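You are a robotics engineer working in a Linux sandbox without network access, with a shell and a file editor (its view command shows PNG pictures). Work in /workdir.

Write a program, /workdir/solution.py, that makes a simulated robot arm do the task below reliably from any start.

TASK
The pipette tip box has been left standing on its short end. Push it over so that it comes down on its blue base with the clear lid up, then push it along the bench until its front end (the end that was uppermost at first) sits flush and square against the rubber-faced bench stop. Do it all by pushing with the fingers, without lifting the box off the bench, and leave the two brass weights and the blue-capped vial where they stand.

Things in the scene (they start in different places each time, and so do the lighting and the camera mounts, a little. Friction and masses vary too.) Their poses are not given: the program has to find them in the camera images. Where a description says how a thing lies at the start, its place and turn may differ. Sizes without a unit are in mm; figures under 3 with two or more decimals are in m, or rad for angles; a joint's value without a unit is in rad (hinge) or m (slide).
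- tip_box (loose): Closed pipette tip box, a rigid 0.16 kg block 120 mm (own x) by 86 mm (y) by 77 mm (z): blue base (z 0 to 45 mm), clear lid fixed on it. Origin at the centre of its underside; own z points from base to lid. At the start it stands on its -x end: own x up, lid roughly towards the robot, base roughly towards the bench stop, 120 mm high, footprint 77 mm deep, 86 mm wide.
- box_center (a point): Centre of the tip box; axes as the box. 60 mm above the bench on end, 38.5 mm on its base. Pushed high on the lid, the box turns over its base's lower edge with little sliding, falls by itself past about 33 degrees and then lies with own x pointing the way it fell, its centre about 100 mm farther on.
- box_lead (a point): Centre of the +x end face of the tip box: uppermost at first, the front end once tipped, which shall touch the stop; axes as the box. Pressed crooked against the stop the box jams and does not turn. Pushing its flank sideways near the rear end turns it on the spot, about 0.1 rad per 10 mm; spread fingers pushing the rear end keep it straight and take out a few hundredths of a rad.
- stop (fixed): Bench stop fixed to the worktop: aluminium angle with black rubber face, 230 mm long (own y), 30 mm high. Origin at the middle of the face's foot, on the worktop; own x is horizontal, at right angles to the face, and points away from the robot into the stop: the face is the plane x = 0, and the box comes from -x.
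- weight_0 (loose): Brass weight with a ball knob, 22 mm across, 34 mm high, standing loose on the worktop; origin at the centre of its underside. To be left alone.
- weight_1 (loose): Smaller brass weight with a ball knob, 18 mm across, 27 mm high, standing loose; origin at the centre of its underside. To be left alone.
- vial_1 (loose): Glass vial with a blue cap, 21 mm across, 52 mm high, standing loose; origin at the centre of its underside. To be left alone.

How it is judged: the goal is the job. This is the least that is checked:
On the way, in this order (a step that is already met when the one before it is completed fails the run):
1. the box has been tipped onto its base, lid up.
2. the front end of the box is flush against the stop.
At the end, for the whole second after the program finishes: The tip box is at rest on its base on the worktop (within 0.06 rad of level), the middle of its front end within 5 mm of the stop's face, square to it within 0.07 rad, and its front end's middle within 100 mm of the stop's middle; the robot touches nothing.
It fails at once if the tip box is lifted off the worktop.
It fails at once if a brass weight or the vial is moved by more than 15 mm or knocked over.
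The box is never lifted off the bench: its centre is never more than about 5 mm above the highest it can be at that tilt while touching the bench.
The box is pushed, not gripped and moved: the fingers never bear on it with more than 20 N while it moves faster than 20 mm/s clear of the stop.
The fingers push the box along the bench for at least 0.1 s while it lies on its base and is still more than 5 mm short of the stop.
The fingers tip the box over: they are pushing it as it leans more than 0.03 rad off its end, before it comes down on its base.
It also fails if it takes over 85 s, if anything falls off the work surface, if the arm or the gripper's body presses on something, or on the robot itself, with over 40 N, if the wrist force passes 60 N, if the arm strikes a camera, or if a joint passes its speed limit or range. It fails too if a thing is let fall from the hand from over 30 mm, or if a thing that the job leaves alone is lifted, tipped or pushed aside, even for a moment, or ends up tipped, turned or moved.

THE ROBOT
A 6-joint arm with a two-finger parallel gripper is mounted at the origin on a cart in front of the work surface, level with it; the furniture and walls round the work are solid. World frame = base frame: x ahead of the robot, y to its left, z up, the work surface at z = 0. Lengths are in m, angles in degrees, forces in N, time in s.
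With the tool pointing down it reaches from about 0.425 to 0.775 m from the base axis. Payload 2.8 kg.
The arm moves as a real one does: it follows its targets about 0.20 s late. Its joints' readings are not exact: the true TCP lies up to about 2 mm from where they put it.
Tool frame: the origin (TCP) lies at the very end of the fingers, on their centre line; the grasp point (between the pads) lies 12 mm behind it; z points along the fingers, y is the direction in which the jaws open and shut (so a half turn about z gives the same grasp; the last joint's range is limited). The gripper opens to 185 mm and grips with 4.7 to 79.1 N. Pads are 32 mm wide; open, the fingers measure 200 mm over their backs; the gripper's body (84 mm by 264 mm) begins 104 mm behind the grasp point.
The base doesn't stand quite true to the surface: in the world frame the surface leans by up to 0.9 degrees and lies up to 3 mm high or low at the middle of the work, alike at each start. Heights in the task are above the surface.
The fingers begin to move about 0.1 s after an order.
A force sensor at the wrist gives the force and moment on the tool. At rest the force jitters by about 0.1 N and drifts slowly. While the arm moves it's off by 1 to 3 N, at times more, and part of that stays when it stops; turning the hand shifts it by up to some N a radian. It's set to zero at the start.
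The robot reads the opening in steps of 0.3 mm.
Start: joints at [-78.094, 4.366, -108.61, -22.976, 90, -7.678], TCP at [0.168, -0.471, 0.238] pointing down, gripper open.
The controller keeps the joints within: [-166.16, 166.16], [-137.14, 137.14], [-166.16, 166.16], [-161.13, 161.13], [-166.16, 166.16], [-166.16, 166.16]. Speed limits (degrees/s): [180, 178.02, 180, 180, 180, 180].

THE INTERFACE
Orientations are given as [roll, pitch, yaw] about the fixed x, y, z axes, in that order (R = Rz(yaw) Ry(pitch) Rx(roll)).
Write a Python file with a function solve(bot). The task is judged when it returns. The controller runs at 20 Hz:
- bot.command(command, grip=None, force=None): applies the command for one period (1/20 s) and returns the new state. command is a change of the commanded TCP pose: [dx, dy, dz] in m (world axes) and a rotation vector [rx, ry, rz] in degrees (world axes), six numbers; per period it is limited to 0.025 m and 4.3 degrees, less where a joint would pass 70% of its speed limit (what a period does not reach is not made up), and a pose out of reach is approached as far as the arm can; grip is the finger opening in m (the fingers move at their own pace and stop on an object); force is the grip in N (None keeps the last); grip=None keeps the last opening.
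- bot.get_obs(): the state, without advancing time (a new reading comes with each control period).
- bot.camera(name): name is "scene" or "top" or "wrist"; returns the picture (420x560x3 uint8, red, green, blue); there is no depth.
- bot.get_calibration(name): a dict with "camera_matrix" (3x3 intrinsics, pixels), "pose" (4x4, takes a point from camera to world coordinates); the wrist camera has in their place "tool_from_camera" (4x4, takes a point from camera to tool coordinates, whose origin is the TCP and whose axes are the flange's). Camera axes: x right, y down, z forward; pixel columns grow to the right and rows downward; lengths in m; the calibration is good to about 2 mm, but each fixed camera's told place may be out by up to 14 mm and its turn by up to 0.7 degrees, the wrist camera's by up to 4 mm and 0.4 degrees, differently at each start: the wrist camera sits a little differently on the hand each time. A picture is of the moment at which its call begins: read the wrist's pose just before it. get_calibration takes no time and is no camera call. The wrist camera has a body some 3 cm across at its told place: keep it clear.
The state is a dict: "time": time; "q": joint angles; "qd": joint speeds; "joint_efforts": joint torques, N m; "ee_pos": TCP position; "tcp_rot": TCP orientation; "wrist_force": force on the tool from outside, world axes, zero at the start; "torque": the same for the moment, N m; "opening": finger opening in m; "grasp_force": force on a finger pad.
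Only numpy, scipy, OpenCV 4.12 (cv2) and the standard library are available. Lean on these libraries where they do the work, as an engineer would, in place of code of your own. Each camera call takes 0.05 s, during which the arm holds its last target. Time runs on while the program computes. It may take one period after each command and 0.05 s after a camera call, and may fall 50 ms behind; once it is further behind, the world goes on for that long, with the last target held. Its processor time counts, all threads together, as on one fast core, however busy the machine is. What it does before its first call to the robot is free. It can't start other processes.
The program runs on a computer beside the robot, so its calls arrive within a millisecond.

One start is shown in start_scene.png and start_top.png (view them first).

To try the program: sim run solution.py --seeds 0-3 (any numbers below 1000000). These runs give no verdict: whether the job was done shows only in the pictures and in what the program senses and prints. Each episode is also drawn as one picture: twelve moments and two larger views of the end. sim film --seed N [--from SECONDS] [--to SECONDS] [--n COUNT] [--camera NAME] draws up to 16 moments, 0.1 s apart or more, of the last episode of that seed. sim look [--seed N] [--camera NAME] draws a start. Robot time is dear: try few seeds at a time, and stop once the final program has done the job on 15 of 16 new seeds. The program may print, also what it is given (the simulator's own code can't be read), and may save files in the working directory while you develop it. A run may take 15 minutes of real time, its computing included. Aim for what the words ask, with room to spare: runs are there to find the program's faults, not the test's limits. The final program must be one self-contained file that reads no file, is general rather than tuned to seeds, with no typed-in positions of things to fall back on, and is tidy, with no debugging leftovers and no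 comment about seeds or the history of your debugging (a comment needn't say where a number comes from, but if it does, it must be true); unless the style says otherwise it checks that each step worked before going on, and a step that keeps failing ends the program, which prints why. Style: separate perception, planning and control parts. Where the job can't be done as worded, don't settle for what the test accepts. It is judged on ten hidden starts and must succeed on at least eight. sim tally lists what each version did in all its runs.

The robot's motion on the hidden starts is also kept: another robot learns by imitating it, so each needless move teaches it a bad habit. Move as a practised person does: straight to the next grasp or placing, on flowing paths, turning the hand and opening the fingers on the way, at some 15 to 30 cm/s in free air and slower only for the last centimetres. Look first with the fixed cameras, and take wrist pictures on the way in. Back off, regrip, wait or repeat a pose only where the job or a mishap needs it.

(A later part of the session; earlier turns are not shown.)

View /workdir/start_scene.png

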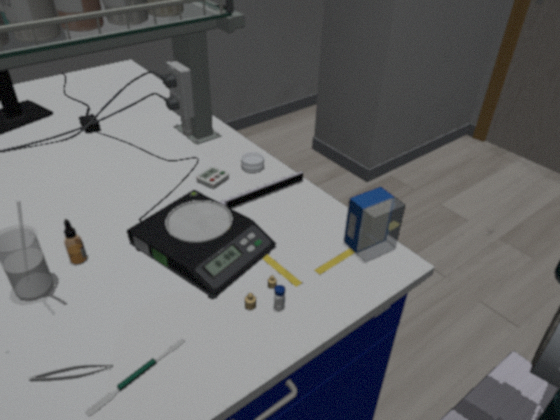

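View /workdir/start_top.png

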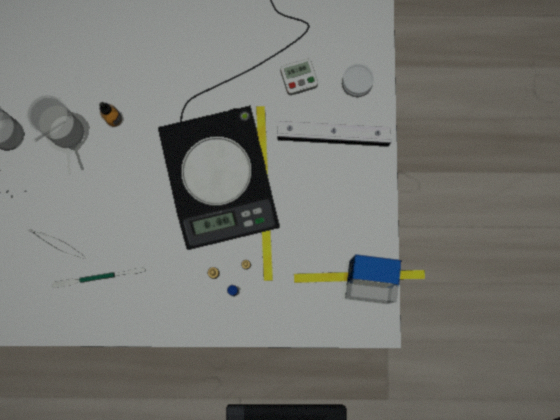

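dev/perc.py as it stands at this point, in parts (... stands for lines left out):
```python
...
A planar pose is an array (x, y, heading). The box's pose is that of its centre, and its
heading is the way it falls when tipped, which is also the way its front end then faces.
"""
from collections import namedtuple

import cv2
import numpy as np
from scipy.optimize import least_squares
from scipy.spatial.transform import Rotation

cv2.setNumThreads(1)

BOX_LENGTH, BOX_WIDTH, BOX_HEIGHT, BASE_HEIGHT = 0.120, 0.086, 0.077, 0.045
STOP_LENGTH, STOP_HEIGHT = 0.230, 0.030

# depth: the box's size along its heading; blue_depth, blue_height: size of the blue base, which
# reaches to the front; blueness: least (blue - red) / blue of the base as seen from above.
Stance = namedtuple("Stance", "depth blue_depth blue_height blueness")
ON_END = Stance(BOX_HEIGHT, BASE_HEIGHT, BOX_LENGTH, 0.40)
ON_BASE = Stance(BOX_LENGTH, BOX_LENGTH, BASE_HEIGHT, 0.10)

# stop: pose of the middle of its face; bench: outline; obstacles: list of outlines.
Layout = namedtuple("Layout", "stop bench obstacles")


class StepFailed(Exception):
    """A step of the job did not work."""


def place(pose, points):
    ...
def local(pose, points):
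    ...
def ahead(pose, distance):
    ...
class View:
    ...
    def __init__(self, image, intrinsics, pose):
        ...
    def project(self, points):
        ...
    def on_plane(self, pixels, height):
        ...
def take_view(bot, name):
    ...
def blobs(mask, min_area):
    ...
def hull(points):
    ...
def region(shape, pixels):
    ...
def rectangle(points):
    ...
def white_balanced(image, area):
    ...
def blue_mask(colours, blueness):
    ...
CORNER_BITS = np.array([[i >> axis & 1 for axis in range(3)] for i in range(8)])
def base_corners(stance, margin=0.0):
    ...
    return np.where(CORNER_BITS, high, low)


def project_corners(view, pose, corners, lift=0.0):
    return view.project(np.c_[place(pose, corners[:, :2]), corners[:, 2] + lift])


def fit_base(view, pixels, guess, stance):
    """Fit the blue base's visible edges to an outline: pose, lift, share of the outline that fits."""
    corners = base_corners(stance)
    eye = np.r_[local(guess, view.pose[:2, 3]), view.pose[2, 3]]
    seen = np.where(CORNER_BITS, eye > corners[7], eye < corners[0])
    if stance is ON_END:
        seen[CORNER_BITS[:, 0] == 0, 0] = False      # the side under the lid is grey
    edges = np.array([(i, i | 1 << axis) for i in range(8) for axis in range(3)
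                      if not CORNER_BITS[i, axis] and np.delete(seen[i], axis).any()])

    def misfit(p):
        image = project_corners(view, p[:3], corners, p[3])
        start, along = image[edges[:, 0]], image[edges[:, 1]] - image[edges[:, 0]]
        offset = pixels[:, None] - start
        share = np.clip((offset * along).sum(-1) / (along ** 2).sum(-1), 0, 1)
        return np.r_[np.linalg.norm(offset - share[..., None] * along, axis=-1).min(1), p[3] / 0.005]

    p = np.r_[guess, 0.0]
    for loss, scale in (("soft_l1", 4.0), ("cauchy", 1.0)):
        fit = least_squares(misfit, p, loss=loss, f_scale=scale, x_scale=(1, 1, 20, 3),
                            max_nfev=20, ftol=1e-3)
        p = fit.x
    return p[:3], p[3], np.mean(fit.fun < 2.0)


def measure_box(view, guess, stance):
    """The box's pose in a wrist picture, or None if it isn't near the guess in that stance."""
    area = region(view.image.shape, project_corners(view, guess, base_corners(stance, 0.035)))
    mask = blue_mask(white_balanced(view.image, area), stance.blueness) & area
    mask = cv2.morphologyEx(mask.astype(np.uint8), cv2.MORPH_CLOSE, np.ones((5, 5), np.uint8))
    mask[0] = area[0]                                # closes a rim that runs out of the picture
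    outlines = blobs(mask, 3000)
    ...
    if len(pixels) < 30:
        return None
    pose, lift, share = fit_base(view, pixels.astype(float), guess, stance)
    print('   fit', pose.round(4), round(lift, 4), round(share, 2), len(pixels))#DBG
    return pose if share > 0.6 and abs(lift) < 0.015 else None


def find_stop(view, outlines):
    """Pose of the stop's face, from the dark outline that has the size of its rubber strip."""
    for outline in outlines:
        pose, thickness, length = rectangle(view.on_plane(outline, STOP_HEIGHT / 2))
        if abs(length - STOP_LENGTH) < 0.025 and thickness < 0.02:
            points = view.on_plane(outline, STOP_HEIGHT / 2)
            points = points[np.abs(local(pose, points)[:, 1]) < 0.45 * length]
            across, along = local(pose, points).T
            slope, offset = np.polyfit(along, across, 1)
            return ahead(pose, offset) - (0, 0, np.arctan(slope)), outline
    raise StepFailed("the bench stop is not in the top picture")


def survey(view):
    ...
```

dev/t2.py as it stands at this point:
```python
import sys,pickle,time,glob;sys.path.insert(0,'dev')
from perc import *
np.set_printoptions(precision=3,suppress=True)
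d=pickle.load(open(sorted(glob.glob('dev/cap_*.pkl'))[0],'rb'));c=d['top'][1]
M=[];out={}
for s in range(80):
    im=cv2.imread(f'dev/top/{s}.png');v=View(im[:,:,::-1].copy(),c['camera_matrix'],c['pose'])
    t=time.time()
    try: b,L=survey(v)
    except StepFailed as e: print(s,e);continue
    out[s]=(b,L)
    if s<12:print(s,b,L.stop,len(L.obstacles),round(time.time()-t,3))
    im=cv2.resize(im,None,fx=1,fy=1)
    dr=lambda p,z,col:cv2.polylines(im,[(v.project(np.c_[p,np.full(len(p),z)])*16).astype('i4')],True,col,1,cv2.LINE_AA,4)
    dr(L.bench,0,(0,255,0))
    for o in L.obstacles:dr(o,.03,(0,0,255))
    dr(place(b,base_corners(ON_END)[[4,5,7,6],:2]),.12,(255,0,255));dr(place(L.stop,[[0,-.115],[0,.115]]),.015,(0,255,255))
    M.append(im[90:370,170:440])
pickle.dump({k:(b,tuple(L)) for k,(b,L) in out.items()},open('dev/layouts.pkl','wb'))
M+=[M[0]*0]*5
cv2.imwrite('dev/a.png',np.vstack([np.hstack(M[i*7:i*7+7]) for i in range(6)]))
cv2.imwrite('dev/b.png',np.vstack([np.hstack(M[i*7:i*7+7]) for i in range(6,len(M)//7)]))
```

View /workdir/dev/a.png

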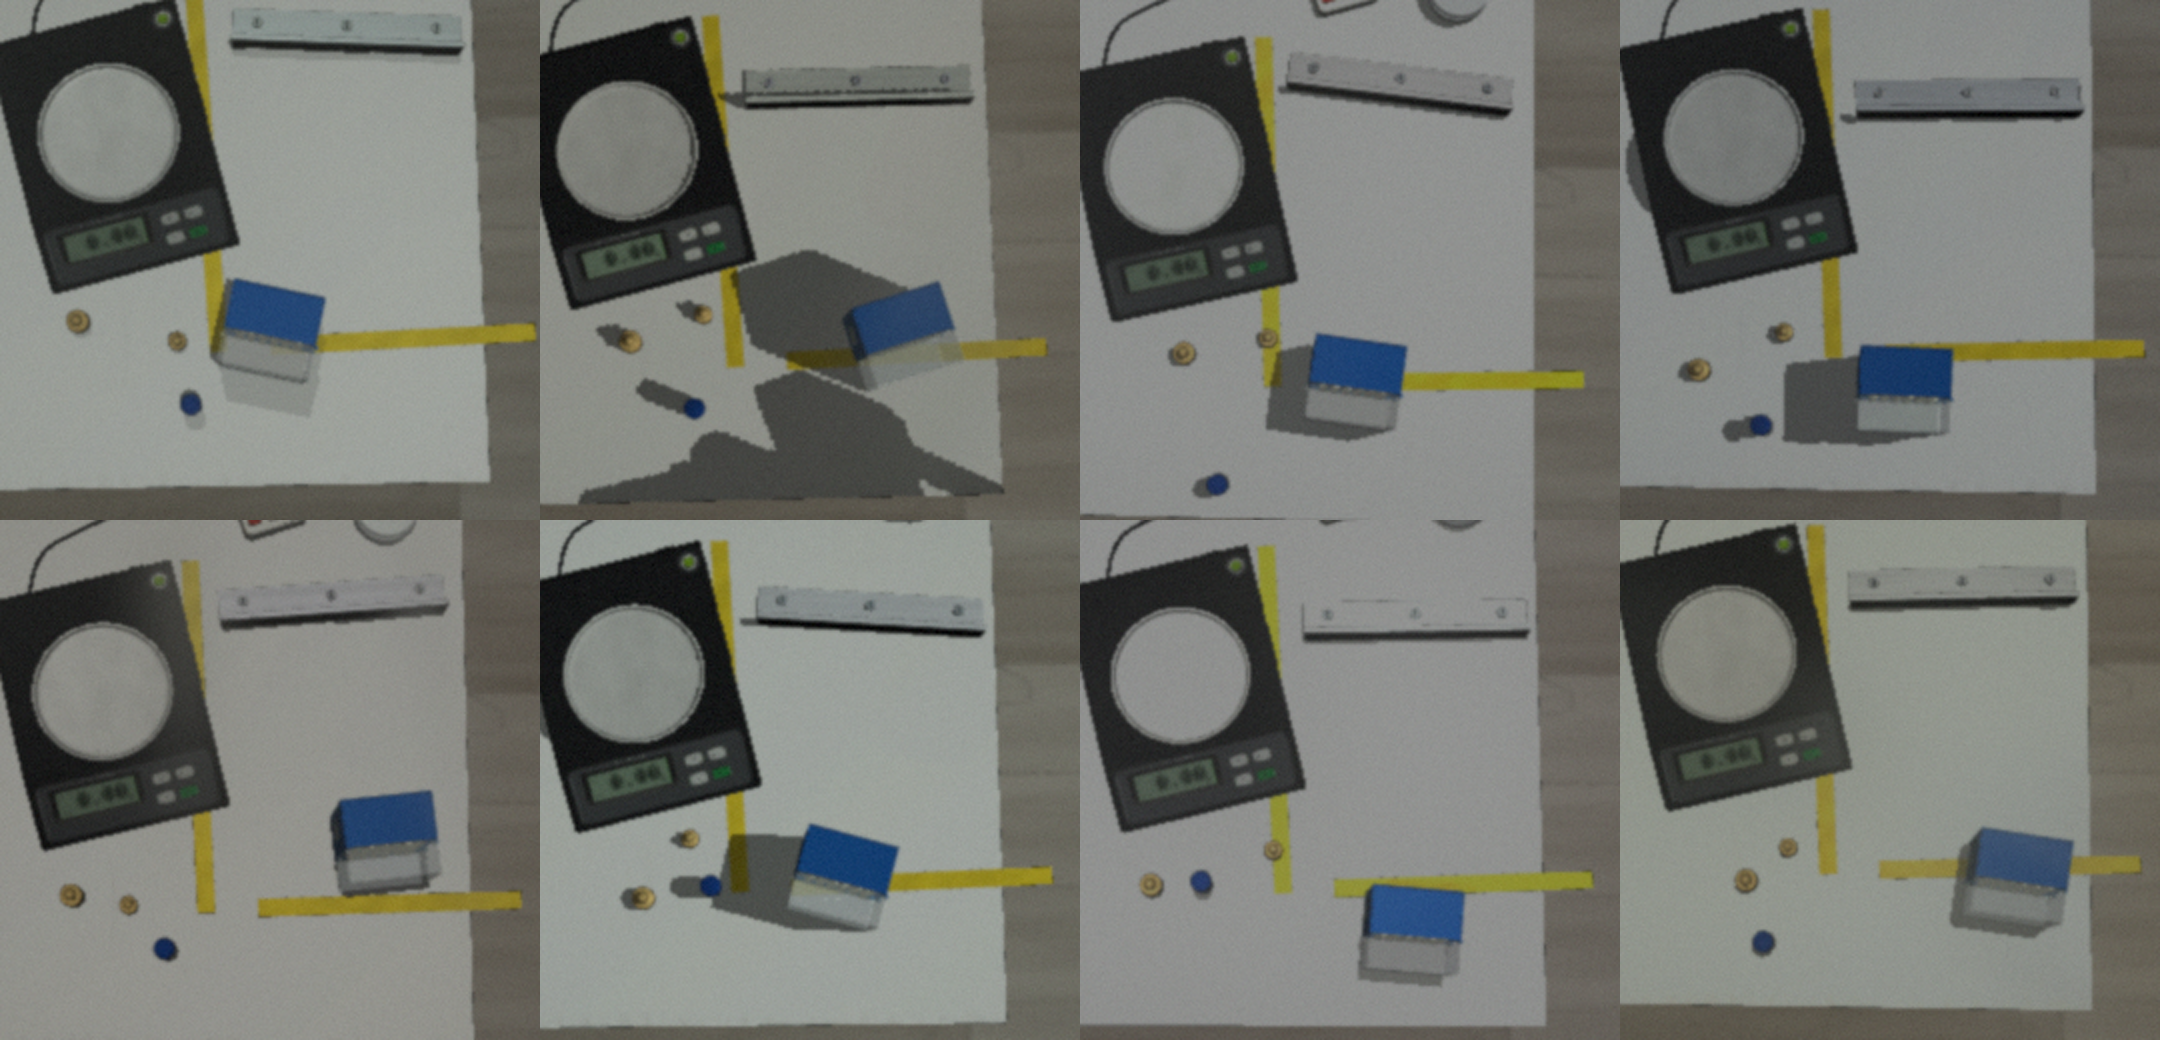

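```bash
cd /workdir; python3 - <<'E'
s=open('dev/perc.py').read()
s=s[:s.index('def find_stop(')]
s=s.replace('''# stop: pose of the middle of its face; bench: outline; obstacles: list of outlines.
Layout = namedtuple("Layout", "stop bench obstacles")''','''# stop: pose of the middle of its face; obstacles: outlines of what the box must not touch.
Layout = namedtuple("Layout", "stop obstacles")''')
s=s.replace("STOP_LENGTH, STOP_HEIGHT = 0.230, 0.030","STOP_LENGTH, STOP_HEIGHT, RUBBER_THICKNESS = 0.230, 0.030, 0.003")
s=s.replace("def fit_base(view, pixels, guess, stance):","def fit_base(view, pixels, guess, stance, free_lift):")
s=s.replace("project_corners(view, p[:3], corners, p[3])","project_corners(view, p[:3], corners, p[3] * free_lift)")
s=s.replace("return np.r_[np.linalg.norm(offset - share[..., None] * along, axis=-1).min(1), p[3] / 0.005]","return np.r_[np.linalg.norm(offset - share[..., None] * along, axis=-1).min(1), p[3] / 0.02]")
s=s.replace("guess, stance)\n    print","guess, stance, free_lift=True)\n    print")
s=s.replace("BOX_LENGTH, 0.40)","BOX_LENGTH, 0.33)")
s=s.replace("from scipy.optimize","from scipy.ndimage import map_coordinates\nfrom scipy.optimize")
s+='''def find_box(view, blue_outline):
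    end_face, _, width = rectangle(view.on_plane(blue_outline, BOX_LENGTH))
    if abs(width - BOX_WIDTH) > 0.025:
        raise StepFailed("nothing in the top picture looks like the box on its end")
    guess = ahead(end_face, (BASE_HEIGHT - BOX_HEIGHT) / 2)
    return fit_base(view, blue_outline.astype(float), guess, ON_END, free_lift=False)[0]


def find_stop(view, brightness, box):
    """Pose of the stop's face: a thin dark strip of the right length, somewhere beyond the box."""
    surroundings = cv2.morphologyEx(brightness, cv2.MORPH_CLOSE, np.ones((13, 1), np.uint8))
    for darkness in (0.4, 0.5, 0.6, 0.7):
        for outline in blobs((brightness < darkness * surroundings) & (surroundings > 0.55), 30):
            pose, thickness, length = rectangle(view.on_plane(outline, STOP_HEIGHT))
            if (abs(length - STOP_LENGTH) < 0.02 and thickness < 0.02 and pose[0] > box[0]
                    and abs(pose[1] - box[1]) < STOP_LENGTH):
                return refine_stop(view, brightness, pose)
    raise StepFailed("the bench stop is not in the top picture")


def refine_stop(view, brightness, pose):
    """Fit a line to the edge between rubber and aluminium, which shadows do not shift."""
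    across, along = np.arange(-0.004, 0.012, 0.0005), np.linspace(-0.095, 0.095, 40)
    points = place(pose, np.stack(np.meshgrid(across, along), -1)).reshape(-1, 2)
    pixels = view.project(np.c_[points, np.full(len(points), STOP_HEIGHT)])
    profiles = map_coordinates(brightness, pixels.T[::-1], order=1).reshape(len(along), -1)
    rise = np.maximum(np.gradient(profiles, axis=1), 0) ** 2 + 1e-12
    slope, offset = np.polyfit(along, rise @ across / rise.sum(1), 1)
    return ahead(pose, offset - RUBBER_THICKNESS) - (0, 0, np.arctan(slope))


def find_obstacles(view, colours, blue_outlines):
    """Outlines on the bench of the balance, the brass weights and the vial."""
    red, green, blue = cv2.split(colours)
    yellow = (red - blue > 0.35 * red) & (red > 0.4)
    redness = (red - green) / np.maximum(red - blue, 0.01)
    tape_redness = np.median(redness[yellow]) if yellow.any() else 0.0
    brass_outlines = blobs(yellow & (redness > tape_redness + 0.09), 20)
    obstacles = [hull(view.on_plane(o, 0.03)) for o in blue_outlines + brass_outlines]
    dark = cv2.morphologyEx((colours.max(2) < 0.35).astype(np.uint8), cv2.MORPH_OPEN, np.ones((5, 5), np.uint8))
    for outline in blobs(dark, 3000):
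        pose, short, long = rectangle(view.on_plane(outline, 0.03))
        obstacles.append(place(pose, np.array([(-1, -1), (1, -1), (1, 1), (-1, 1)]) * (short / 2, long / 2)))
        print('   dark',pose.round(3),round(short,3),round(long,3))#DBG
    return obstacles


def survey(view):
    """The upright box's pose and the layout around it, from the top camera's picture."""
    image = cv2.GaussianBlur(view.image, (0, 0), 0.7)
    paleness = image.min(2)
    colours = white_balanced(image, paleness > np.percentile(paleness, 60))
    blue_outlines = blobs(blue_mask(colours, ON_END.blueness), 20)
    if not blue_outlines:
        raise StepFailed("the box is not in the top picture")
    box = find_box(view, blue_outlines[0])
    return box, Layout(find_stop(view, colours.max(2), box), find_obstacles(view, colours, blue_outlines[1:]))
'''
open('dev/perc.py','w').write(s)
E
sed -i 's/^    dr(L.bench.*//; s/^M+=.*/M+=[M[0]*0]*4/' dev/t2.py; python3 dev/t2.py | awk '/dark/{printf "%s,%s ", $(NF-1),$NF; next}{print}'
```

View /workdir/dev/a.png

View /workdir/dev/b.png

```text
0.188,0.251 0 [ 0.45  -0.026  0.31 ] [ 0.725 -0.098 -0.14 ] 6 0.045
0.189,0.254 0.064,0.225 1 [ 0.477 -0.108 -0.155] [ 0.751 -0.075  0.107] 7 0.036
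0.187,0.248 0.055,0.224 2 [ 0.456 -0.022 -0.135] [ 0.732 -0.074 -0.085] 6 0.037
0.186,0.249 0.057,0.224 3 [ 0.453 -0.058 -0.216] [ 0.713 -0.091  0.019] 7 0.035
0.188,0.251 4 [ 0.446 -0.081 -0.065] [ 0.731 -0.056 -0.091] 6 0.035
0.183,0.246 5 [ 0.416 -0.036 -0.064] [ 0.725 -0.075 -0.052] 6 0.036
0.184,0.198 0.057,0.221 6 [ 0.518 -0.065 -0.194] [ 0.743 -0.08  -0.067] 7 0.036
0.19,0.255 0.06,0.226 7 [ 0.463 -0.007  0.29 ] [ 0.764 -0.049 -0.072] 7 0.035
0.185,0.248 8 [ 0.436 -0.098 -0.124] [ 0.702 -0.071  0.075] 6 0.034
0.184,0.246 9 [ 0.521 -0.064  0.269] [ 0.746 -0.091  0.04 ] 6 0.036
0.183,0.229 0.051,0.223 10 [ 0.451 -0.115  0.11 ] [ 0.766 -0.04  -0.078] 7 0.037
0.188,0.252 11 [ 0.44  -0.094 -0.219] [ 0.69  -0.088 -0.139] 5 0.035
0.184,0.246 0.188,0.252 0.064,0.226 0.188,0.251 0.187,0.199 0.184,0.246 0.188,0.253 0.057,0.223 0.183,0.246 0.183,0.245 0.188,0.249 0.053,0.223 0.183,0.202 0.184,0.246 0.187,0.248 0.053,0.224 0.187,0.252 0.058,0.223 0.184,0.248 0.049,0.222 0.185,0.247 0.184,0.247 0.058,0.224 0.188,0.251 0.185,0.248 0.186,0.246 0.049,0.223 0.184,0.247 0.186,0.249 0.185,0.247 0.186,0.195 0.064,0.223 0.185,0.199 0.185,0.203 0.185,0.248 0.187,0.25 0.185,0.249 0.057,0.222 0.187,0.25 0.169,0.247 0.185,0.196 0.186,0.25 0.058,0.223 0.186,0.249 0.186,0.249 0.187,0.251 0.188,0.253 0.184,0.246 0.185,0.248 0.186,0.248 0.187,0.251 0.186,0.248 0.186,0.249 0.182,0.19 0.187,0.25 0.185,0.247 0.185,0.247 0.185,0.2 0.055,0.223 0.185,0.247 0.187,0.251 0.047,0.223 0.187,0.251 0.186,0.249 0.183,0.245 0.185,0.248 0.188,0.249 0.184,0.247 0.049,0.221 0.183,0.246 0.183,0.245 0.183,0.216 0.186,0.197 0.184,0.197 0.049,0.224 0.185,0.199 0.047,0.223 0.185,0.248 0.189,0.251 0.183,0.245 0.188,0.253 0.062,0.223 0.185,0.247 0.062,0.221 0.187,0.25 0.184,0.199
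```

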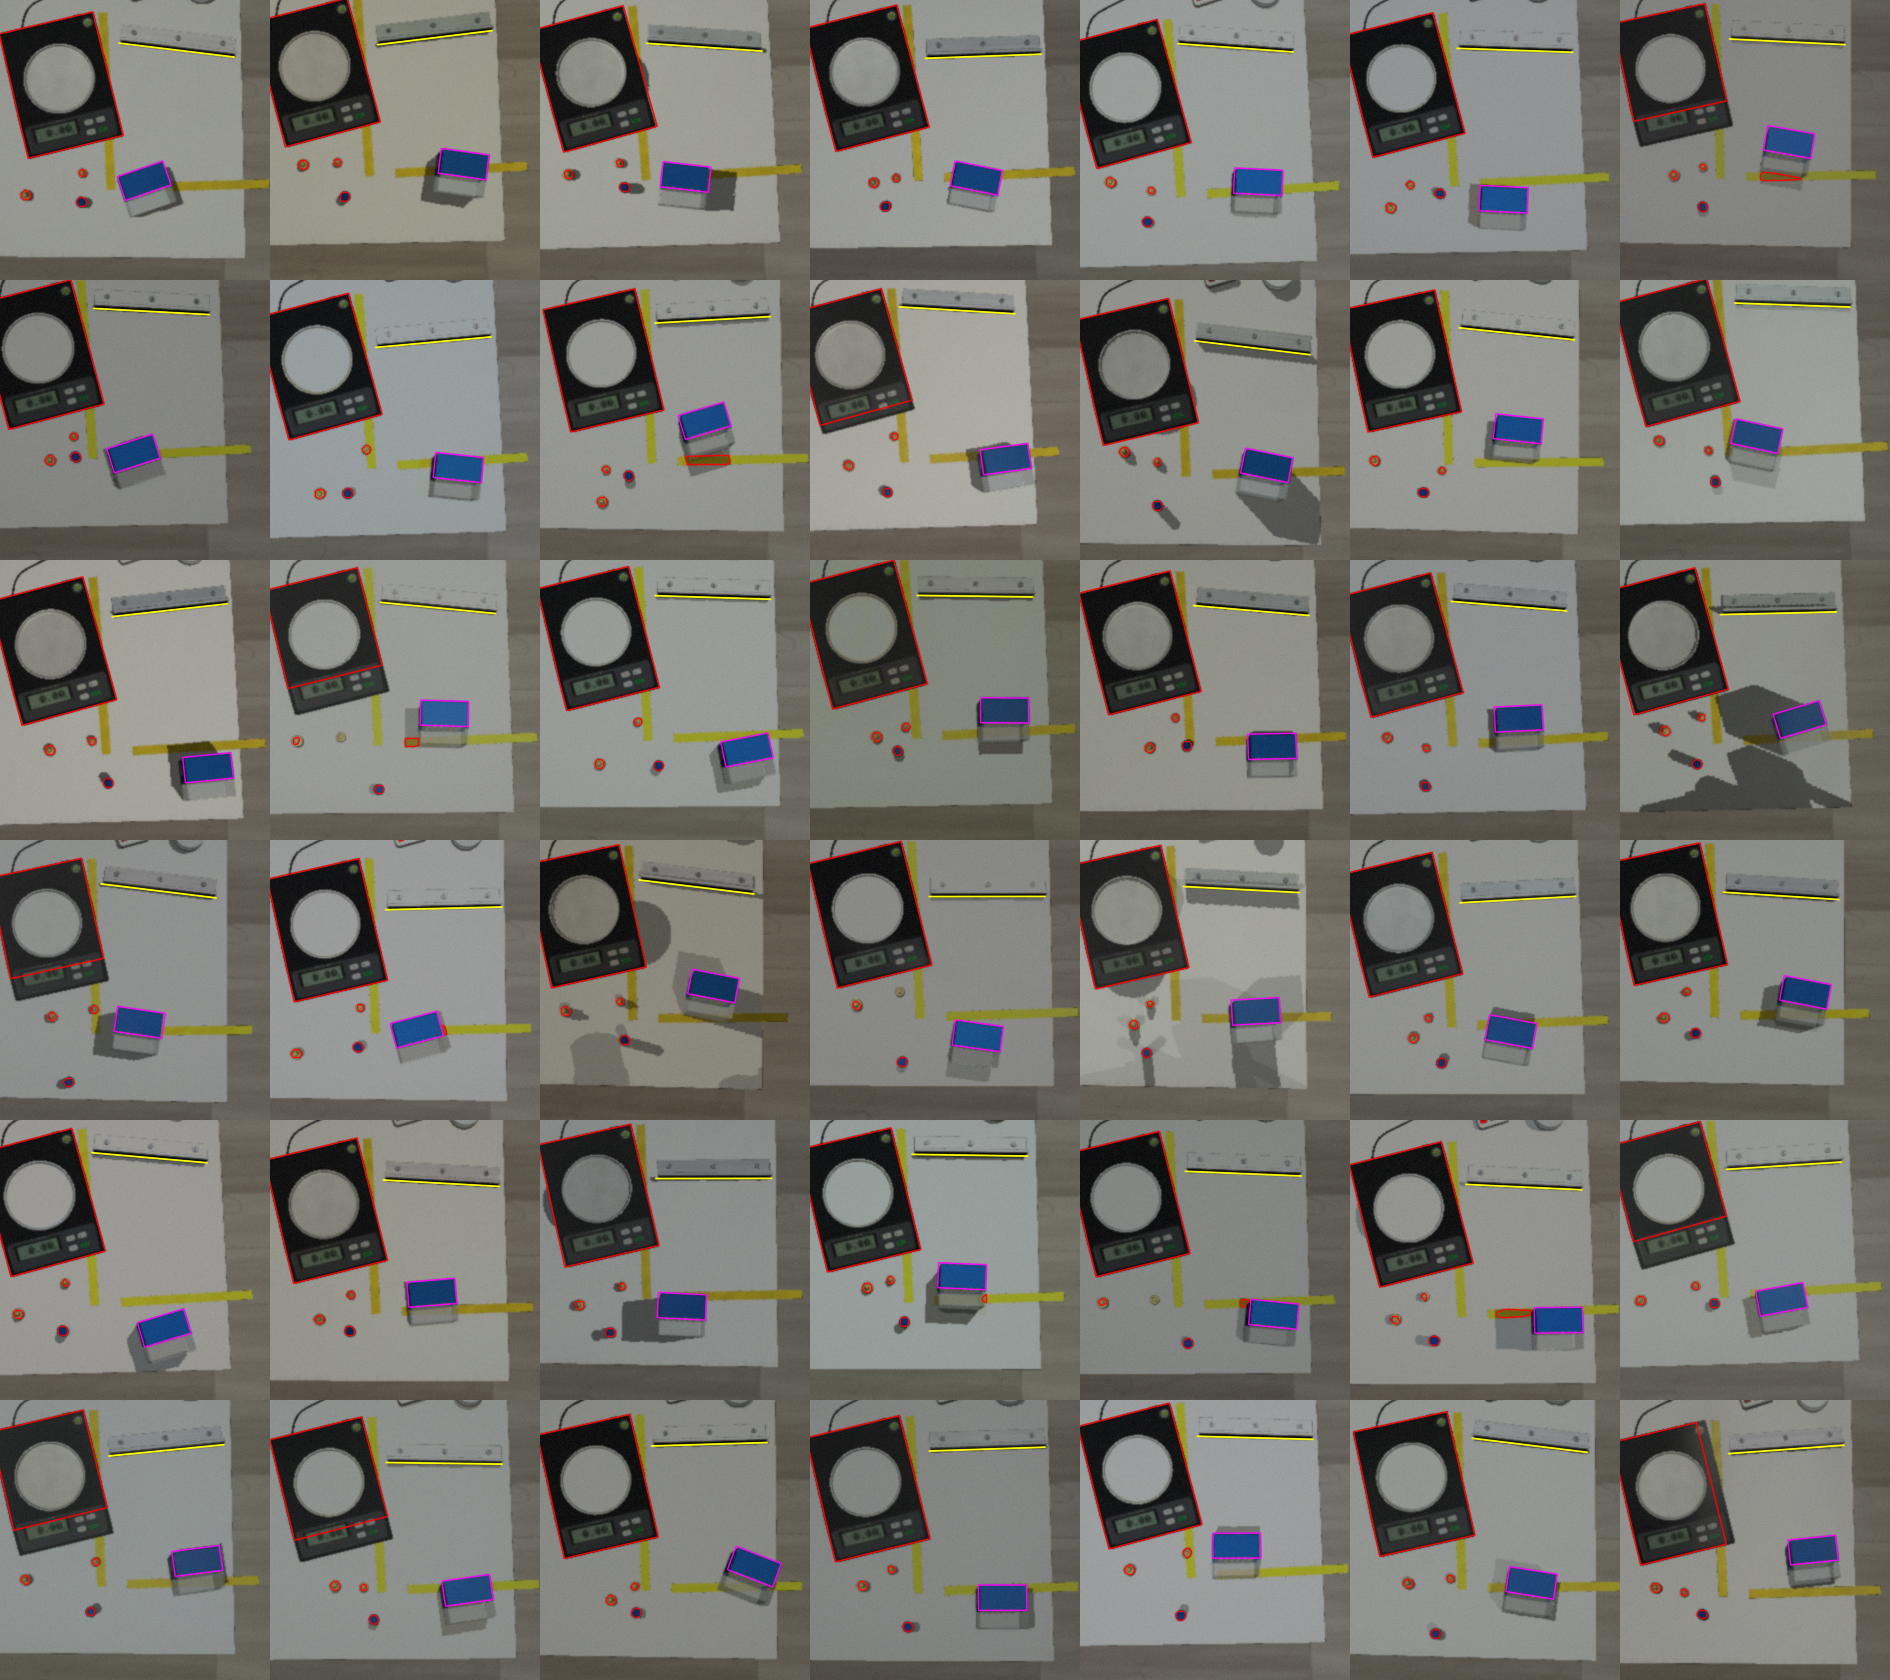

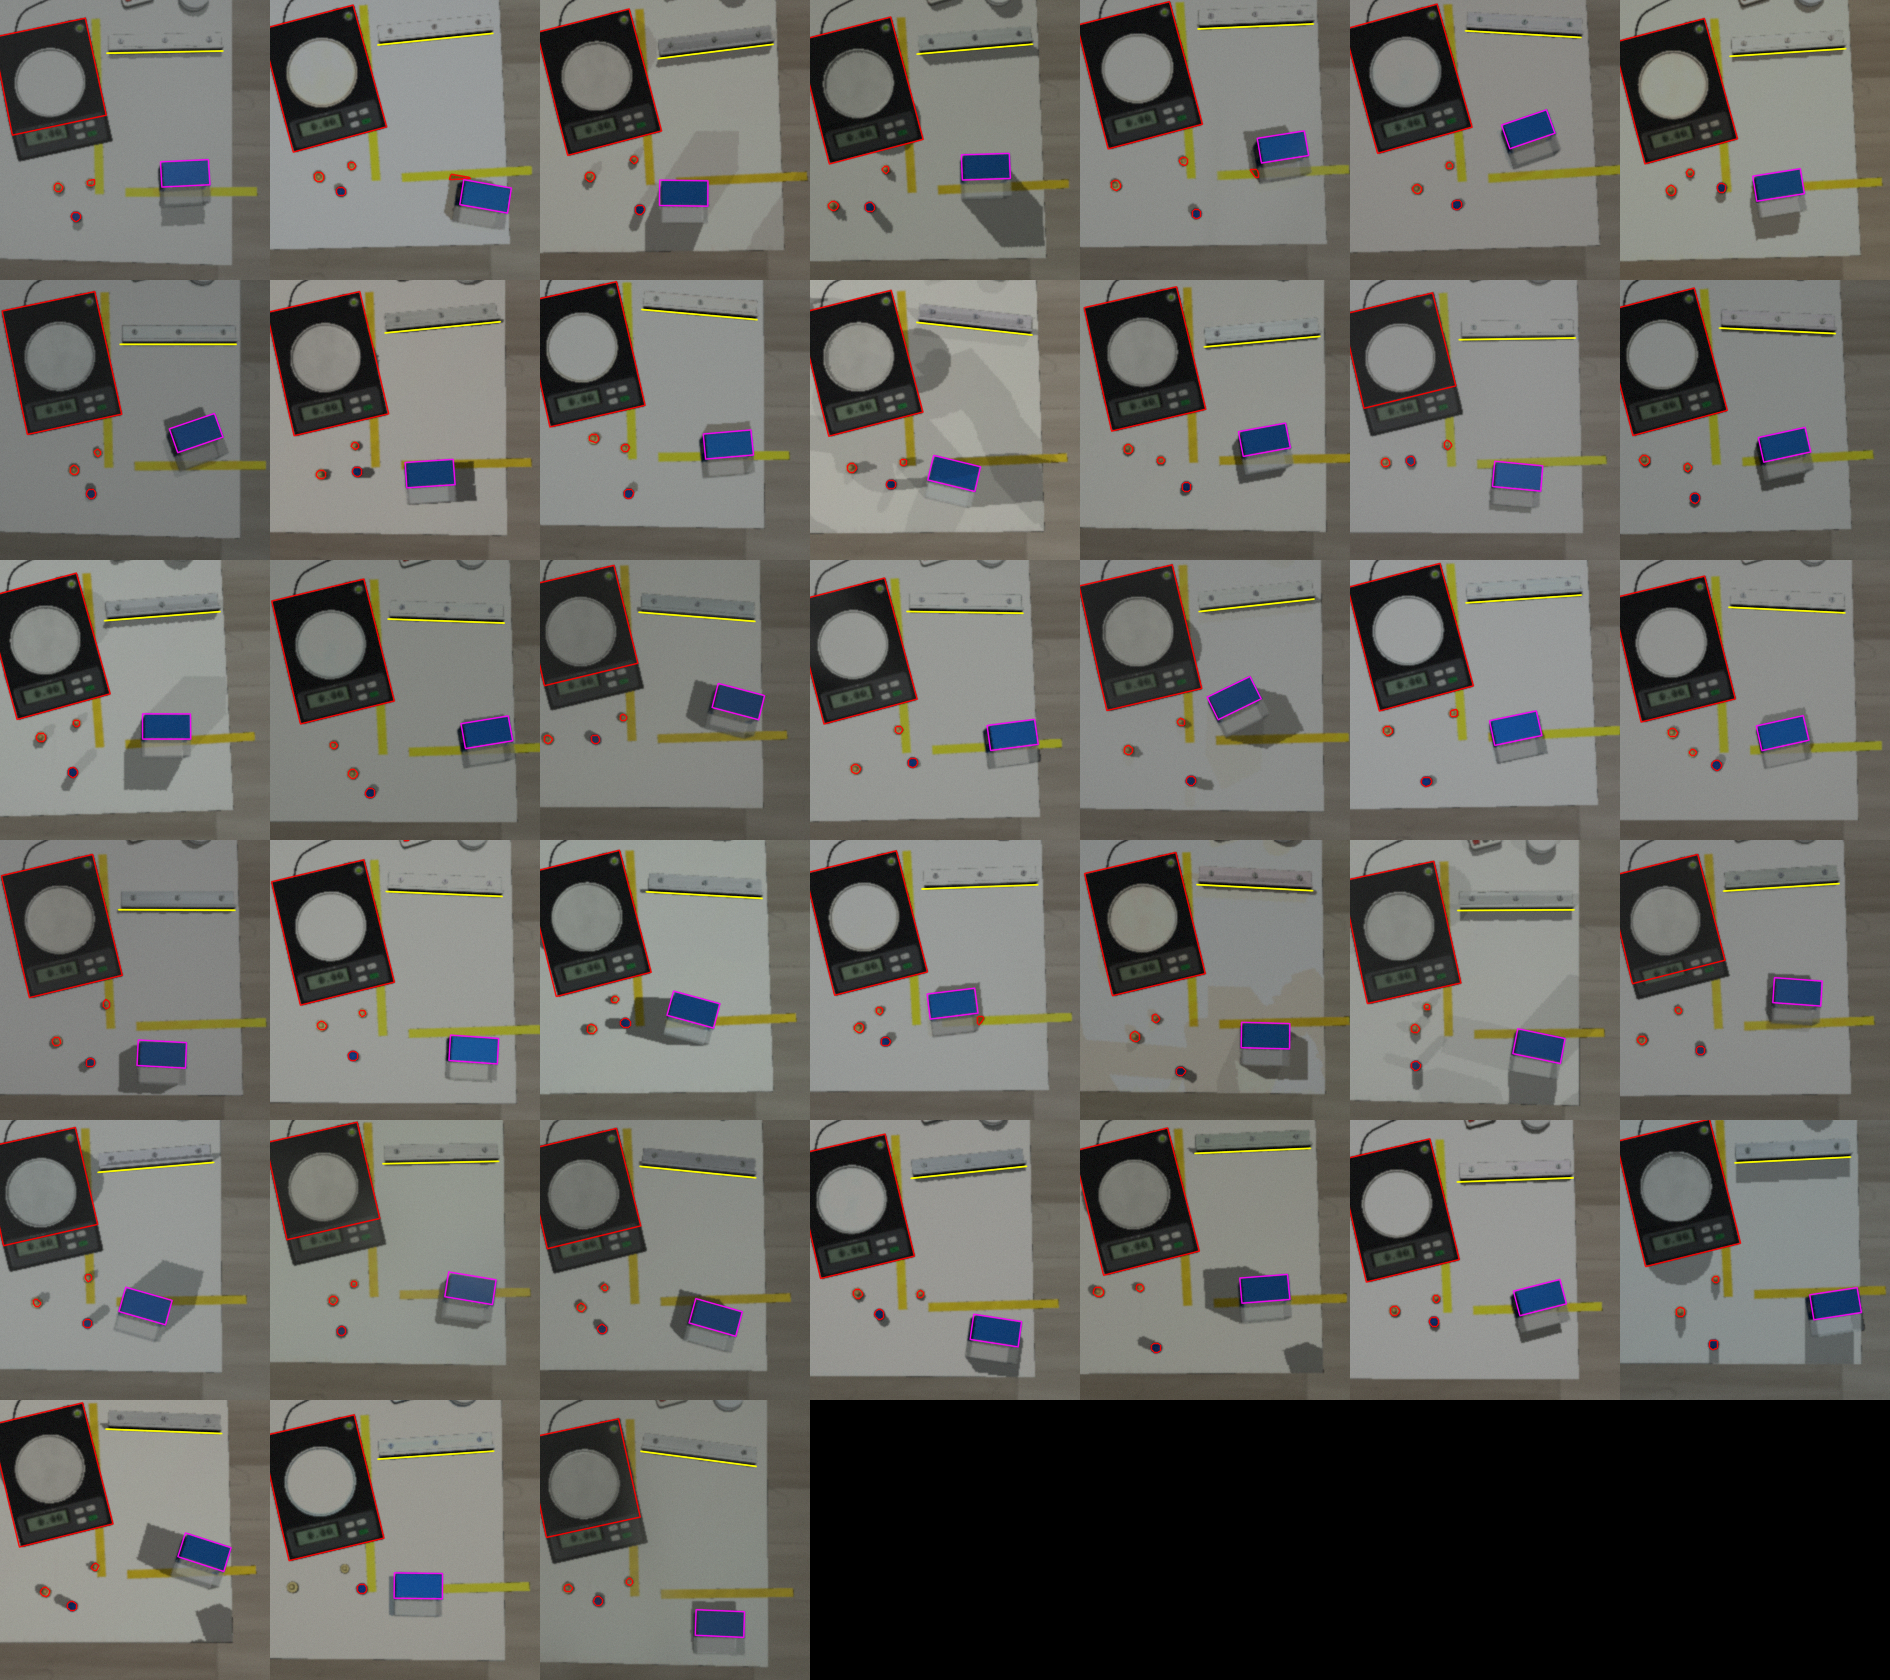

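```bash
cd /workdir; python3 - <<'E'
s=open('dev/perc.py').read()
a=s.index('def find_obstacles(');b=s.index('def survey(')
s=s[:a]+'''def find_balance(view, brightness):
    """Outline of the balance, the largest black thing on the bench, in a list (empty if none)."""
    black = blobs(brightness < 0.4, 3000)
    if not black:
        return []
    level = np.percentile(brightness[region(brightness.shape, black[0])], 25)
    dark = cv2.morphologyEx((brightness < level + 0.27).astype(np.uint8), cv2.MORPH_OPEN, np.ones((4, 4), np.uint8))
    dark &= cv2.dilate(region(dark.shape, black[0]).astype(np.uint8), np.ones((61, 61), np.uint8))
    pose, short, long = rectangle(view.on_plane(blobs(dark, 0)[0], 0.03))
    print('   dark',pose.round(3),round(short,3),round(long,3))#DBG
    return [place(pose, np.array([(-1, -1), (1, -1), (1, 1), (-1, 1)]) * (short / 2, long / 2))]


def find_small_things(view, colours, box):
    """Outlines of the vial's cap and of the weights, whose brass is redder than the yellow tape."""
    red, green, blue = cv2.split(colours)
    yellow = (red - blue > 0.3 * red) & (red > 0.45)
    redness = (red - green) / np.maximum(red - blue, 0.01)
    tape_redness = np.median(redness[yellow & (red - blue > 0.45 * red)]) if yellow.any() else 0.0
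    mask = (yellow & (redness > tape_redness + 0.07)) | blue_mask(colours, ON_END.blueness)
    things = []
    for outline in blobs(mask, 20):
        points = view.on_plane(outline, 0.03)
        pose, short, long = rectangle(points)
        if 0.6 * long < short and long < 0.03 and np.abs(local(box, pose[:2])).max() > 0.06:
            things.append(hull(points))
    return things


'''+s[b:]
s=s.replace("    return box, Layout(find_stop(view, colours.max(2), box), find_obstacles(view, colours, blue_outlines[1:]))","""    brightness = np.maximum.reduce(cv2.split(colours))
    obstacles = find_balance(view, brightness) + find_small_things(view, colours, box)
    return box, Layout(find_stop(view, brightness, box), obstacles)""")
open('dev/perc.py','w').write(s)
E
python3 dev/t2.py | awk '/dark/{printf "%s,%s ", $(NF-1),$NF; next}{print}'
python3 -c "
import pickle,numpy as np
L=pickle.load(open('dev/layouts.pkl','rb'));print([len(v[1][1]) for v in L.values()])
for k,(b,(st,ob)) in L.items():
  for o in ob[1:]:
    if o.mean(0)[1]<ob[0][:,1].min()+.005: print(k,o.mean(0),b)
"
cat > dev/e2b.py <<'E'
import pickle
np.set_printoptions(precision=4,suppress=True,linewidth=200)
def solve(bot):
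    b,L=survey(take_view(bot,'top'));print('top',b,L.stop)
    o=bot.get_obs();cur=np.r_[o['ee_pos'],np.radians(o['tcp_rot'][2])]
    def step(p,grip=None):
        nonlocal cur
        d=p-cur;o=bot.command([*d[:3],0,0,np.degrees(d[3])],grip=grip);cur=p.copy();return o
    def go(p,T,grip=None,wait=6):
        p0=cur.copy();n=int(T*20)
        for i in range(1,n+1):
            s=i/n;step(p0+(p-p0)*(s*s*(3-2*s)),grip)
        for i in range(wait):step(cur)
    def H(b,back,z): h=ahead(b,-back);return np.array([h[0],h[1],z,h[2]])
    def see(g,st,tag):
        m=measure_box(take_view(bot,'wrist'),g,st)
        if m is None: print(tag,'none');return g
        print(tag,'err',local(g,m[:2])*1000,round(m[2]-g[2],3),'F',bot.get_obs()['wrist_force']);return m
    def arc(b,st,Ln,beta,turn,z):
        n=int(max(Ln/.002,abs(turn)/.02));b=b.copy()
        for i in range(n):
            b[2]+=turn/n/2;b[:2]=place(b,[Ln/n,beta*Ln/n]);b[2]+=turn/n/2
            step(H(b,st.depth/2+.016,z))
        go(cur,0);return b
    go(H(b,.08,.18),2.2,.056);b=see(b,ON_END,'above')
    go(H(b,.07,.02),1.,wait=0);go(H(b,.0545,.02),.4,wait=0)
    b=arc(b,ON_END,.008,0,0,.02);see(b,ON_END,'straight')
    sg=-np.sign(b[2]+1e-9)
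    b=arc(b,ON_END,.018,-.5*sg,.25*sg,.02);see(b,ON_END,'turn k=1/72 b=-.5')
    b=arc(b,ON_END,.02,.0,-.15*sg,.02);see(b,ON_END,'turn k=1/133 b=0')
    b=arc(b,ON_END,.02,.4*sg,0,.02);b=see(b,ON_END,'crab .4')
    go(H(b,.06,.03),.3,wait=0);go(H(b,.06,.095),.6,wait=0);go(H(b,.0545,.095),.2,wait=0)
    for t in np.linspace(0,.72,22):
        step(H(b,-.0385+.077*np.cos(t)-.095*np.sin(t)+.016,.077*np.sin(t)+.095*np.cos(t)))
    go(cur,.3);b=see(ahead(b,.0985),ON_BASE,'fallen')
    go(H(b,.09,.09),.4,wait=0);go(H(b,.09,.02),.6,wait=0);go(H(b,.076,.02),.4,wait=0)
    b=arc(b,ON_BASE,.008,0,0,.02);see(b,ON_BASE,'straight')
    b=arc(b,ON_BASE,.02,-.5*sg,.2*sg,.02);see(b,ON_BASE,'turn k=1/100 b=-.5')
    b=arc(b,ON_BASE,.02,0,-.1*sg,.02);see(b,ON_BASE,'turn k=1/200 b=0')
    b=arc(b,ON_BASE,.02,.3*sg,0,.02);see(b,ON_BASE,'crab .3')
    b=arc(b,ON_BASE,.012,.8*sg,-.15*sg,.02);see(b,ON_BASE,'turn k=1/80 b=-.8')
E
cat dev/perc.py dev/e2b.py > dev/e2.py; sim run dev/e2.py --seeds 73;sim run dev/e2.py --seeds 28
```

```text
0.188,0.251 0 [ 0.45  -0.026  0.31 ] [ 0.725 -0.098 -0.14 ] 5 0.024
0.189,0.254 1 [ 0.477 -0.108 -0.155] [ 0.751 -0.075  0.107] 5 0.023
0.188,0.248 2 [ 0.456 -0.022 -0.135] [ 0.732 -0.074 -0.085] 5 0.026
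0.186,0.249 3 [ 0.453 -0.058 -0.216] [ 0.713 -0.091  0.019] 6 0.024
0.189,0.251 4 [ 0.446 -0.081 -0.065] [ 0.731 -0.056 -0.091] 5 0.024
0.184,0.246 5 [ 0.416 -0.036 -0.064] [ 0.725 -0.075 -0.052] 5 0.022
0.186,0.249 6 [ 0.518 -0.065 -0.194] [ 0.743 -0.08  -0.067] 5 0.023
0.191,0.255 7 [ 0.463 -0.007  0.29 ] [ 0.764 -0.049 -0.072] 5 0.022
0.186,0.248 8 [ 0.436 -0.098 -0.124] [ 0.702 -0.071  0.075] 5 0.021
0.185,0.247 9 [ 0.521 -0.064  0.269] [ 0.746 -0.091  0.04 ] 5 0.022
0.186,0.248 10 [ 0.451 -0.115  0.11 ] [ 0.766 -0.04  -0.078] 5 0.026
0.188,0.252 11 [ 0.44  -0.094 -0.219] [ 0.69  -0.088 -0.139] 5 0.026
0.184,0.247 0.189,0.254 0.188,0.251 0.189,0.254 0.185,0.246 0.19,0.255 0.184,0.245 0.185,0.247 0.19,0.25 0.186,0.249 0.184,0.246 0.188,0.248 0.188,0.252 0.187,0.25 0.186,0.248 0.184,0.247 0.188,0.251 0.185,0.248 0.189,0.248 0.185,0.248 0.186,0.249 0.186,0.247 0.189,0.254 0.188,0.253 0.186,0.249 0.186,0.248 0.188,0.251 0.186,0.249 0.188,0.251 0.187,0.25 0.187,0.249 0.187,0.25 0.187,0.249 0.187,0.25 0.188,0.252 0.189,0.253 0.184,0.246 0.187,0.249 0.188,0.248 0.188,0.252 0.187,0.25 0.186,0.249 0.186,0.248 0.188,0.25 0.186,0.248 0.186,0.247 0.188,0.25 0.186,0.249 0.19,0.253 0.188,0.252 0.186,0.249 0.185,0.247 0.186,0.248 0.189,0.249 0.184,0.247 0.184,0.246 0.187,0.248 0.186,0.248 0.189,0.25 0.186,0.25 0.187,0.25 0.186,0.248 0.19,0.251 0.184,0.245 0.188,0.254 0.186,0.247 0.187,0.25 0.189,0.251 [5, 5, 5, 6, 5, 5, 5, 5, 5, 5, 5, 5, 4, 4, 5, 5, 5, 5, 5, 5, 5, 5, 5, 4, 5, 5, 4, 5, 5, 5, 5, 5, 5, 5, 4, 6, 5, 5, 5, 5, 4, 4, 4, 5, 5, 5, 5, 5, 5, 5, 5, 5, 4, 5, 4, 5, 5, 5, 4, 5, 5, 5, 5, 5, 5, 5, 5, 5, 4, 4, 4, 5, 4, 4, 5, 5, 5, 5, 6, 4]
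0 [ 0.8419518 -0.0192823] [ 0.44994539 -0.02622228  0.30980634]
1 [0.87283844 0.01236241] [ 0.47747697 -0.10803303 -0.15500567]
2 [0.85717165 0.00522474] [ 0.45607426 -0.02211027 -0.1351086 ]
3 [ 0.85771424 -0.00546144] [ 0.45347803 -0.0578062  -0.21552488]
4 [0.8296123  0.01407637] [ 0.44631672 -0.08101139 -0.06467089]
5 [0.8413757  0.00374187] [ 0.41617956 -0.03636973 -0.0644941 ]
6 [ 0.8577499  -0.00330707] [ 0.5181674  -0.06494019 -0.19396834]
7 [0.86897254 0.02538052] [ 0.46319622 -0.00723895  0.29042012]
8 [0.84108776 0.01285405] [ 0.43577717 -0.09808124 -0.1244188 ]
9 [ 0.8470419 -0.0220391] [ 0.52095537 -0.06412929  0.26919986]
10 [0.850496   0.02663923] [ 0.45050769 -0.1151527   0.10969599]
11 [ 0.82786846 -0.00936792] [ 0.43985019 -0.09354627 -0.21874536]
14 [0.8347712  0.00382957] [ 0.39922022 -0.13507426  0.07910487]
15 [ 0.852033  -0.0085027] [ 0.49725133 -0.07605596 -0.04745641]
16 [ 0.85322034 -0.00859308] [ 0.43116138 -0.13568753  0.17268538]
17 [ 0.8691786  -0.00140171] [ 0.50196313 -0.11292143 -0.02564631]
18 [ 0.84419143 -0.01013082] [ 0.43768711 -0.10678285  0.00239657]
19 [0.84251475 0.00707115] [ 0.4882287  -0.06675776  0.0259009 ]
20 [0.85253626 0.01886855] [ 0.48652811 -0.09027712  0.27116329]
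22 [ 0.82798386 -0.00944623] [ 0.43382925 -0.02949867  0.2359039 ]
24 [ 0.8644898  -0.01452779] [ 0.42181909 -0.06019659 -0.15281884]
25 [0.85335094 0.00667724] [ 0.4648789  -0.07890993  0.03175889]
27 [0.8590108  0.00694148] [ 0.49894113 -0.09341825 -0.20958154]
28 [0.8510698  0.02445716] [ 0.40081917 -0.05986202  0.26688114]
29 [ 0.8296111  -0.00538961] [ 0.46282837 -0.05431312  0.06183412]
30 [ 0.85716325 -0.01299202] [ 0.43950075 -0.01603225 -0.06682112]
31 [0.8490261  0.00693335] [ 0.49283434 -0.0356583  -0.06124127]
32 [0.8440625  0.00931467] [ 0.42353344 -0.10741091 -0.11787044]
33 [ 0.8241589  -0.01367237] [ 0.41263854 -0.13509139 -0.00704081]
35 [ 8.4672123e-01 -8.0180155e-07] [ 0.48297744 -0.11894526  0.10832514]
36 [ 0.8324262  -0.01424795] [ 0.43045102 -0.11791129  0.1190366 ]
37 [ 0.83617014 -0.01179614] [ 0.47329659 -0.14145665 -0.38798354]
38 [ 0.8344027  -0.01266998] [ 0.41759217 -0.10650052 -0.01714851]
39 [ 0.8632358  -0.01131865] [ 0.51171299 -0.04536101 -0.01296561]
43 [0.858871   0.00195111] [ 0.4194093  -0.144906   -0.19330642]
44 [ 0.8498576  -0.00969963] [ 0.42719044 -0.01947508 -0.03366993]
45 [0.8327863  0.00727692] [ 0.47324875 -0.07882242  0.01210305]
46 [ 0.86432886 -0.01098109] [ 0.50801893 -0.13058491  0.13851093]
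47 [ 0.8615447  -0.00676788] [ 0.54139387 -0.08987252  0.31244617]
48 [0.83036137 0.00217389] [ 0.44141071 -0.04902958  0.13653519]
49 [ 0.84076154 -0.02090482] [ 0.49786691 -0.12068316  0.30937481]
50 [ 0.84136134 -0.01131641] [ 0.42589023 -0.04980943  0.04492526]
51 [0.86098325 0.01296631] [ 0.47682314 -0.10216088  0.0667458 ]
53 [ 0.851236   -0.02668008] [ 0.48562177 -0.09697814  0.16161176]
55 [0.8503607  0.02055704] [ 0.47739144 -0.06150458  0.19508106]
56 [0.84199315 0.01640634] [ 0.47395528 -0.06175854 -0.01904279]
57 [ 0.82779825 -0.01961487] [ 0.46211512 -0.15403894  0.14366105]
60 [ 0.85667425 -0.01791964] [ 0.5269684  -0.04784012  0.4334456 ]
61 [ 0.860441   -0.01188119] [ 0.47131443 -0.06324863  0.18708937]
62 [ 0.8337765  -0.00161474] [ 0.46247325 -0.05772529  0.19715617]
64 [ 0.82625675 -0.02034881] [ 0.39630704 -0.12476298 -0.0891916 ]
65 [0.84661263 0.00912202] [ 0.46957261 -0.03398826 -0.28605882]
66 [ 0.8461722  -0.00375034] [ 0.47995032 -0.02082928  0.10462297]
67 [ 0.84222883 -0.02361413] [ 0.42138814 -0.09368132 -0.04444581]
71 [ 0.8603504  -0.00779534] [ 0.46988784 -0.1197749  -0.18377892]
73 [0.48218504 0.03706165] [ 0.39524938 -0.09147103 -0.1715924 ]
74 [ 0.8502681  -0.00816809] [ 0.46927942 -0.09544481  0.05883455]
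75 [0.8262206  0.01046011] [ 0.45387316 -0.10684767  0.22792375]
76 [ 0.8679867  -0.01180073] [ 0.44172821 -0.15078749  0.13205092]
77 [0.8604867  0.00313465] [ 0.49916399 -0.12573607 -0.33164458]
78 [ 0.83597183 -0.00157354] [ 0.44002127 -0.02810263 -0.03123382]
seed 73: ran (16.55 s)
  peaks (forces smoothed over 0.04 s; joint_speed as a share of its limit): {'wrist_N': 2.75, 'joint_speed': 0.49}
  printed:
       dark [ 0.691  0.132 -1.326] 0.191 0.256
    top [ 0.4267 -0.1337 -0.1566] [ 0.7667 -0.0986  0.116 ]
       fit [ 0.4324 -0.1289 -0.1479] -0.003 0.99 97
    above err [4.8897 5.6181] 0.009 F [ 3.0031  1.0036 -0.0789]
       fit [ 0.4416 -0.1309 -0.1505] 0.0023 1.0 234
    straight err [ 1.3644 -0.5855] -0.003 F [0.9749 1.6379 1.4949]
       fit [ 0.4599 -0.1383  0.0932] 0.0023 1.0 235
    turn k=1/72 b=-.5 err [1.9254 1.0222] -0.009 F [ 2.8579  2.2894 -0.4081]
       fit [ 0.479  -0.1393 -0.0498] 0.0024 1.0 235
    turn k=1/133 b=0 err [ 0.9931 -0.2641] -0.002 F [2.4344 1.1371 0.1478]
       fit [ 0.4998 -0.1316 -0.0518] 0.0024 1.0 235
    crab .4 err [1.3572 0.3586] -0.004 F [1.501  1.305  0.7014]
       fit [ 0.6022 -0.1376 -0.0533] 0.0009 0.92 144
    fallen err [ 4.0525 -0.6567] -0.001 F [ 3.1958  1.833  -0.0991]
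       fit [ 0.6111 -0.1367 -0.0556] 0.0003 0.88 162
    straight err [0.8301 1.3311] -0.002 F [1.8957 1.0476 0.7779]
       fit [ 0.6315 -0.1421  0.1399] 0.0004 0.88 162
    turn k=1/100 b=-.5 err [1.6114 4.7793] -0.007 F [3.1159 2.5571 0.0496]
       fit [ 0.6511 -0.1411  0.048 ] 0.0004 0.88 163
    turn k=1/200 b=0 err [0.8172 4.0177] 0.001 F [ 2.2354  1.9147 -0.3686]
       fit [ 0.6708 -0.1343  0.0447] 0.0003 0.88 162
    crab .3 err [0.8486 3.8512] -0.002 F [2.3717 1.5046 0.0193]
       fit [ 0.6837 -0.1251 -0.0983] 0.0001 0.88 162
    turn k=1/80 b=-.8 err [0.8407 3.9944] 0.005 F [ 2.3931  1.791  -0.7591]
seed 73 drawn, picture: /workdir/pics/film_5_73.png
1 run
seed 28: ran (16.55 s)
  peaks (forces smoothed over 0.04 s; joint_speed as a share of its limit): {'wrist_N': 2.01, 'joint_speed': 0.51}
  printed:
       dark [ 0.689  0.157 -1.316] 0.19 0.256
    top [ 0.4218 -0.0716  0.2717] [ 0.7811 -0.0562 -0.1006]
       fit [ 0.4278 -0.0881  0.2598] -0.0041 1.0 95
    above err [  1.3738 -17.5214] -0.012 F [-0.0766  1.0655  0.3081]
       fit [ 0.4365 -0.0846  0.2585] -0.0003 1.0 229
    straight err [1.2986 1.0784] -0.001 F [-1.5537  0.5194  1.2359]
       fit [ 0.4535 -0.0736  0.0159] -0.0002 1.0 230
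    turn k=1/72 b=-.5 err [1.3343 1.0853] 0.006 F [-0.6583  1.18    0.5783]
       fit [ 0.4732 -0.072   0.154 ] -0.0002 1.0 229
    turn k=1/133 b=0 err [1.3258 0.7811] -0.006 F [-0.8999  0.7475  0.5013]
       fit [ 0.4941 -0.0762  0.1608] -0.0001 1.0 229
    crab .4 err [1.2723 1.3607] 0.001 F [-1.2332  1.306   1.1923]
       fit [ 0.5942 -0.062   0.1605] -0.002 0.93 142
    fallen err [ 2.597  -2.0554] -0.0 F [-0.2315  1.1515 -0.0172]
       fit [ 0.6029 -0.0583  0.1589] -0.0023 0.66 213
    straight err [1.116 2.25 ] -0.002 F [-1.1152  0.573   0.9234]
       fit [ 0.6226 -0.047  -0.0336] -0.0026 0.8 177
    turn k=1/100 b=-.5 err [1.0093 2.6129] 0.006 F [-0.3322  1.0987 -0.4013]
       fit [ 0.6427 -0.0463  0.0558] -0.0023 0.76 184
    turn k=1/200 b=0 err [1.419  2.9892] -0.005 F [-0.7361  1.6366  0.2953]
       fit [ 0.6628 -0.0514  0.0593] -0.0023 0.88 161
    crab .3 err [1.2533 2.6968] -0.001 F [-0.9828  1.1877  0.6872]
       fit [ 0.6755 -0.059   0.2024] -0.0021 0.88 160
    turn k=1/80 b=-.8 err [1.2001 2.8248] -0.008 F [-0.6132  1.256   0.2078]
seed 28 drawn, picture: /workdir/pics/film_6_28.png
1 run
```

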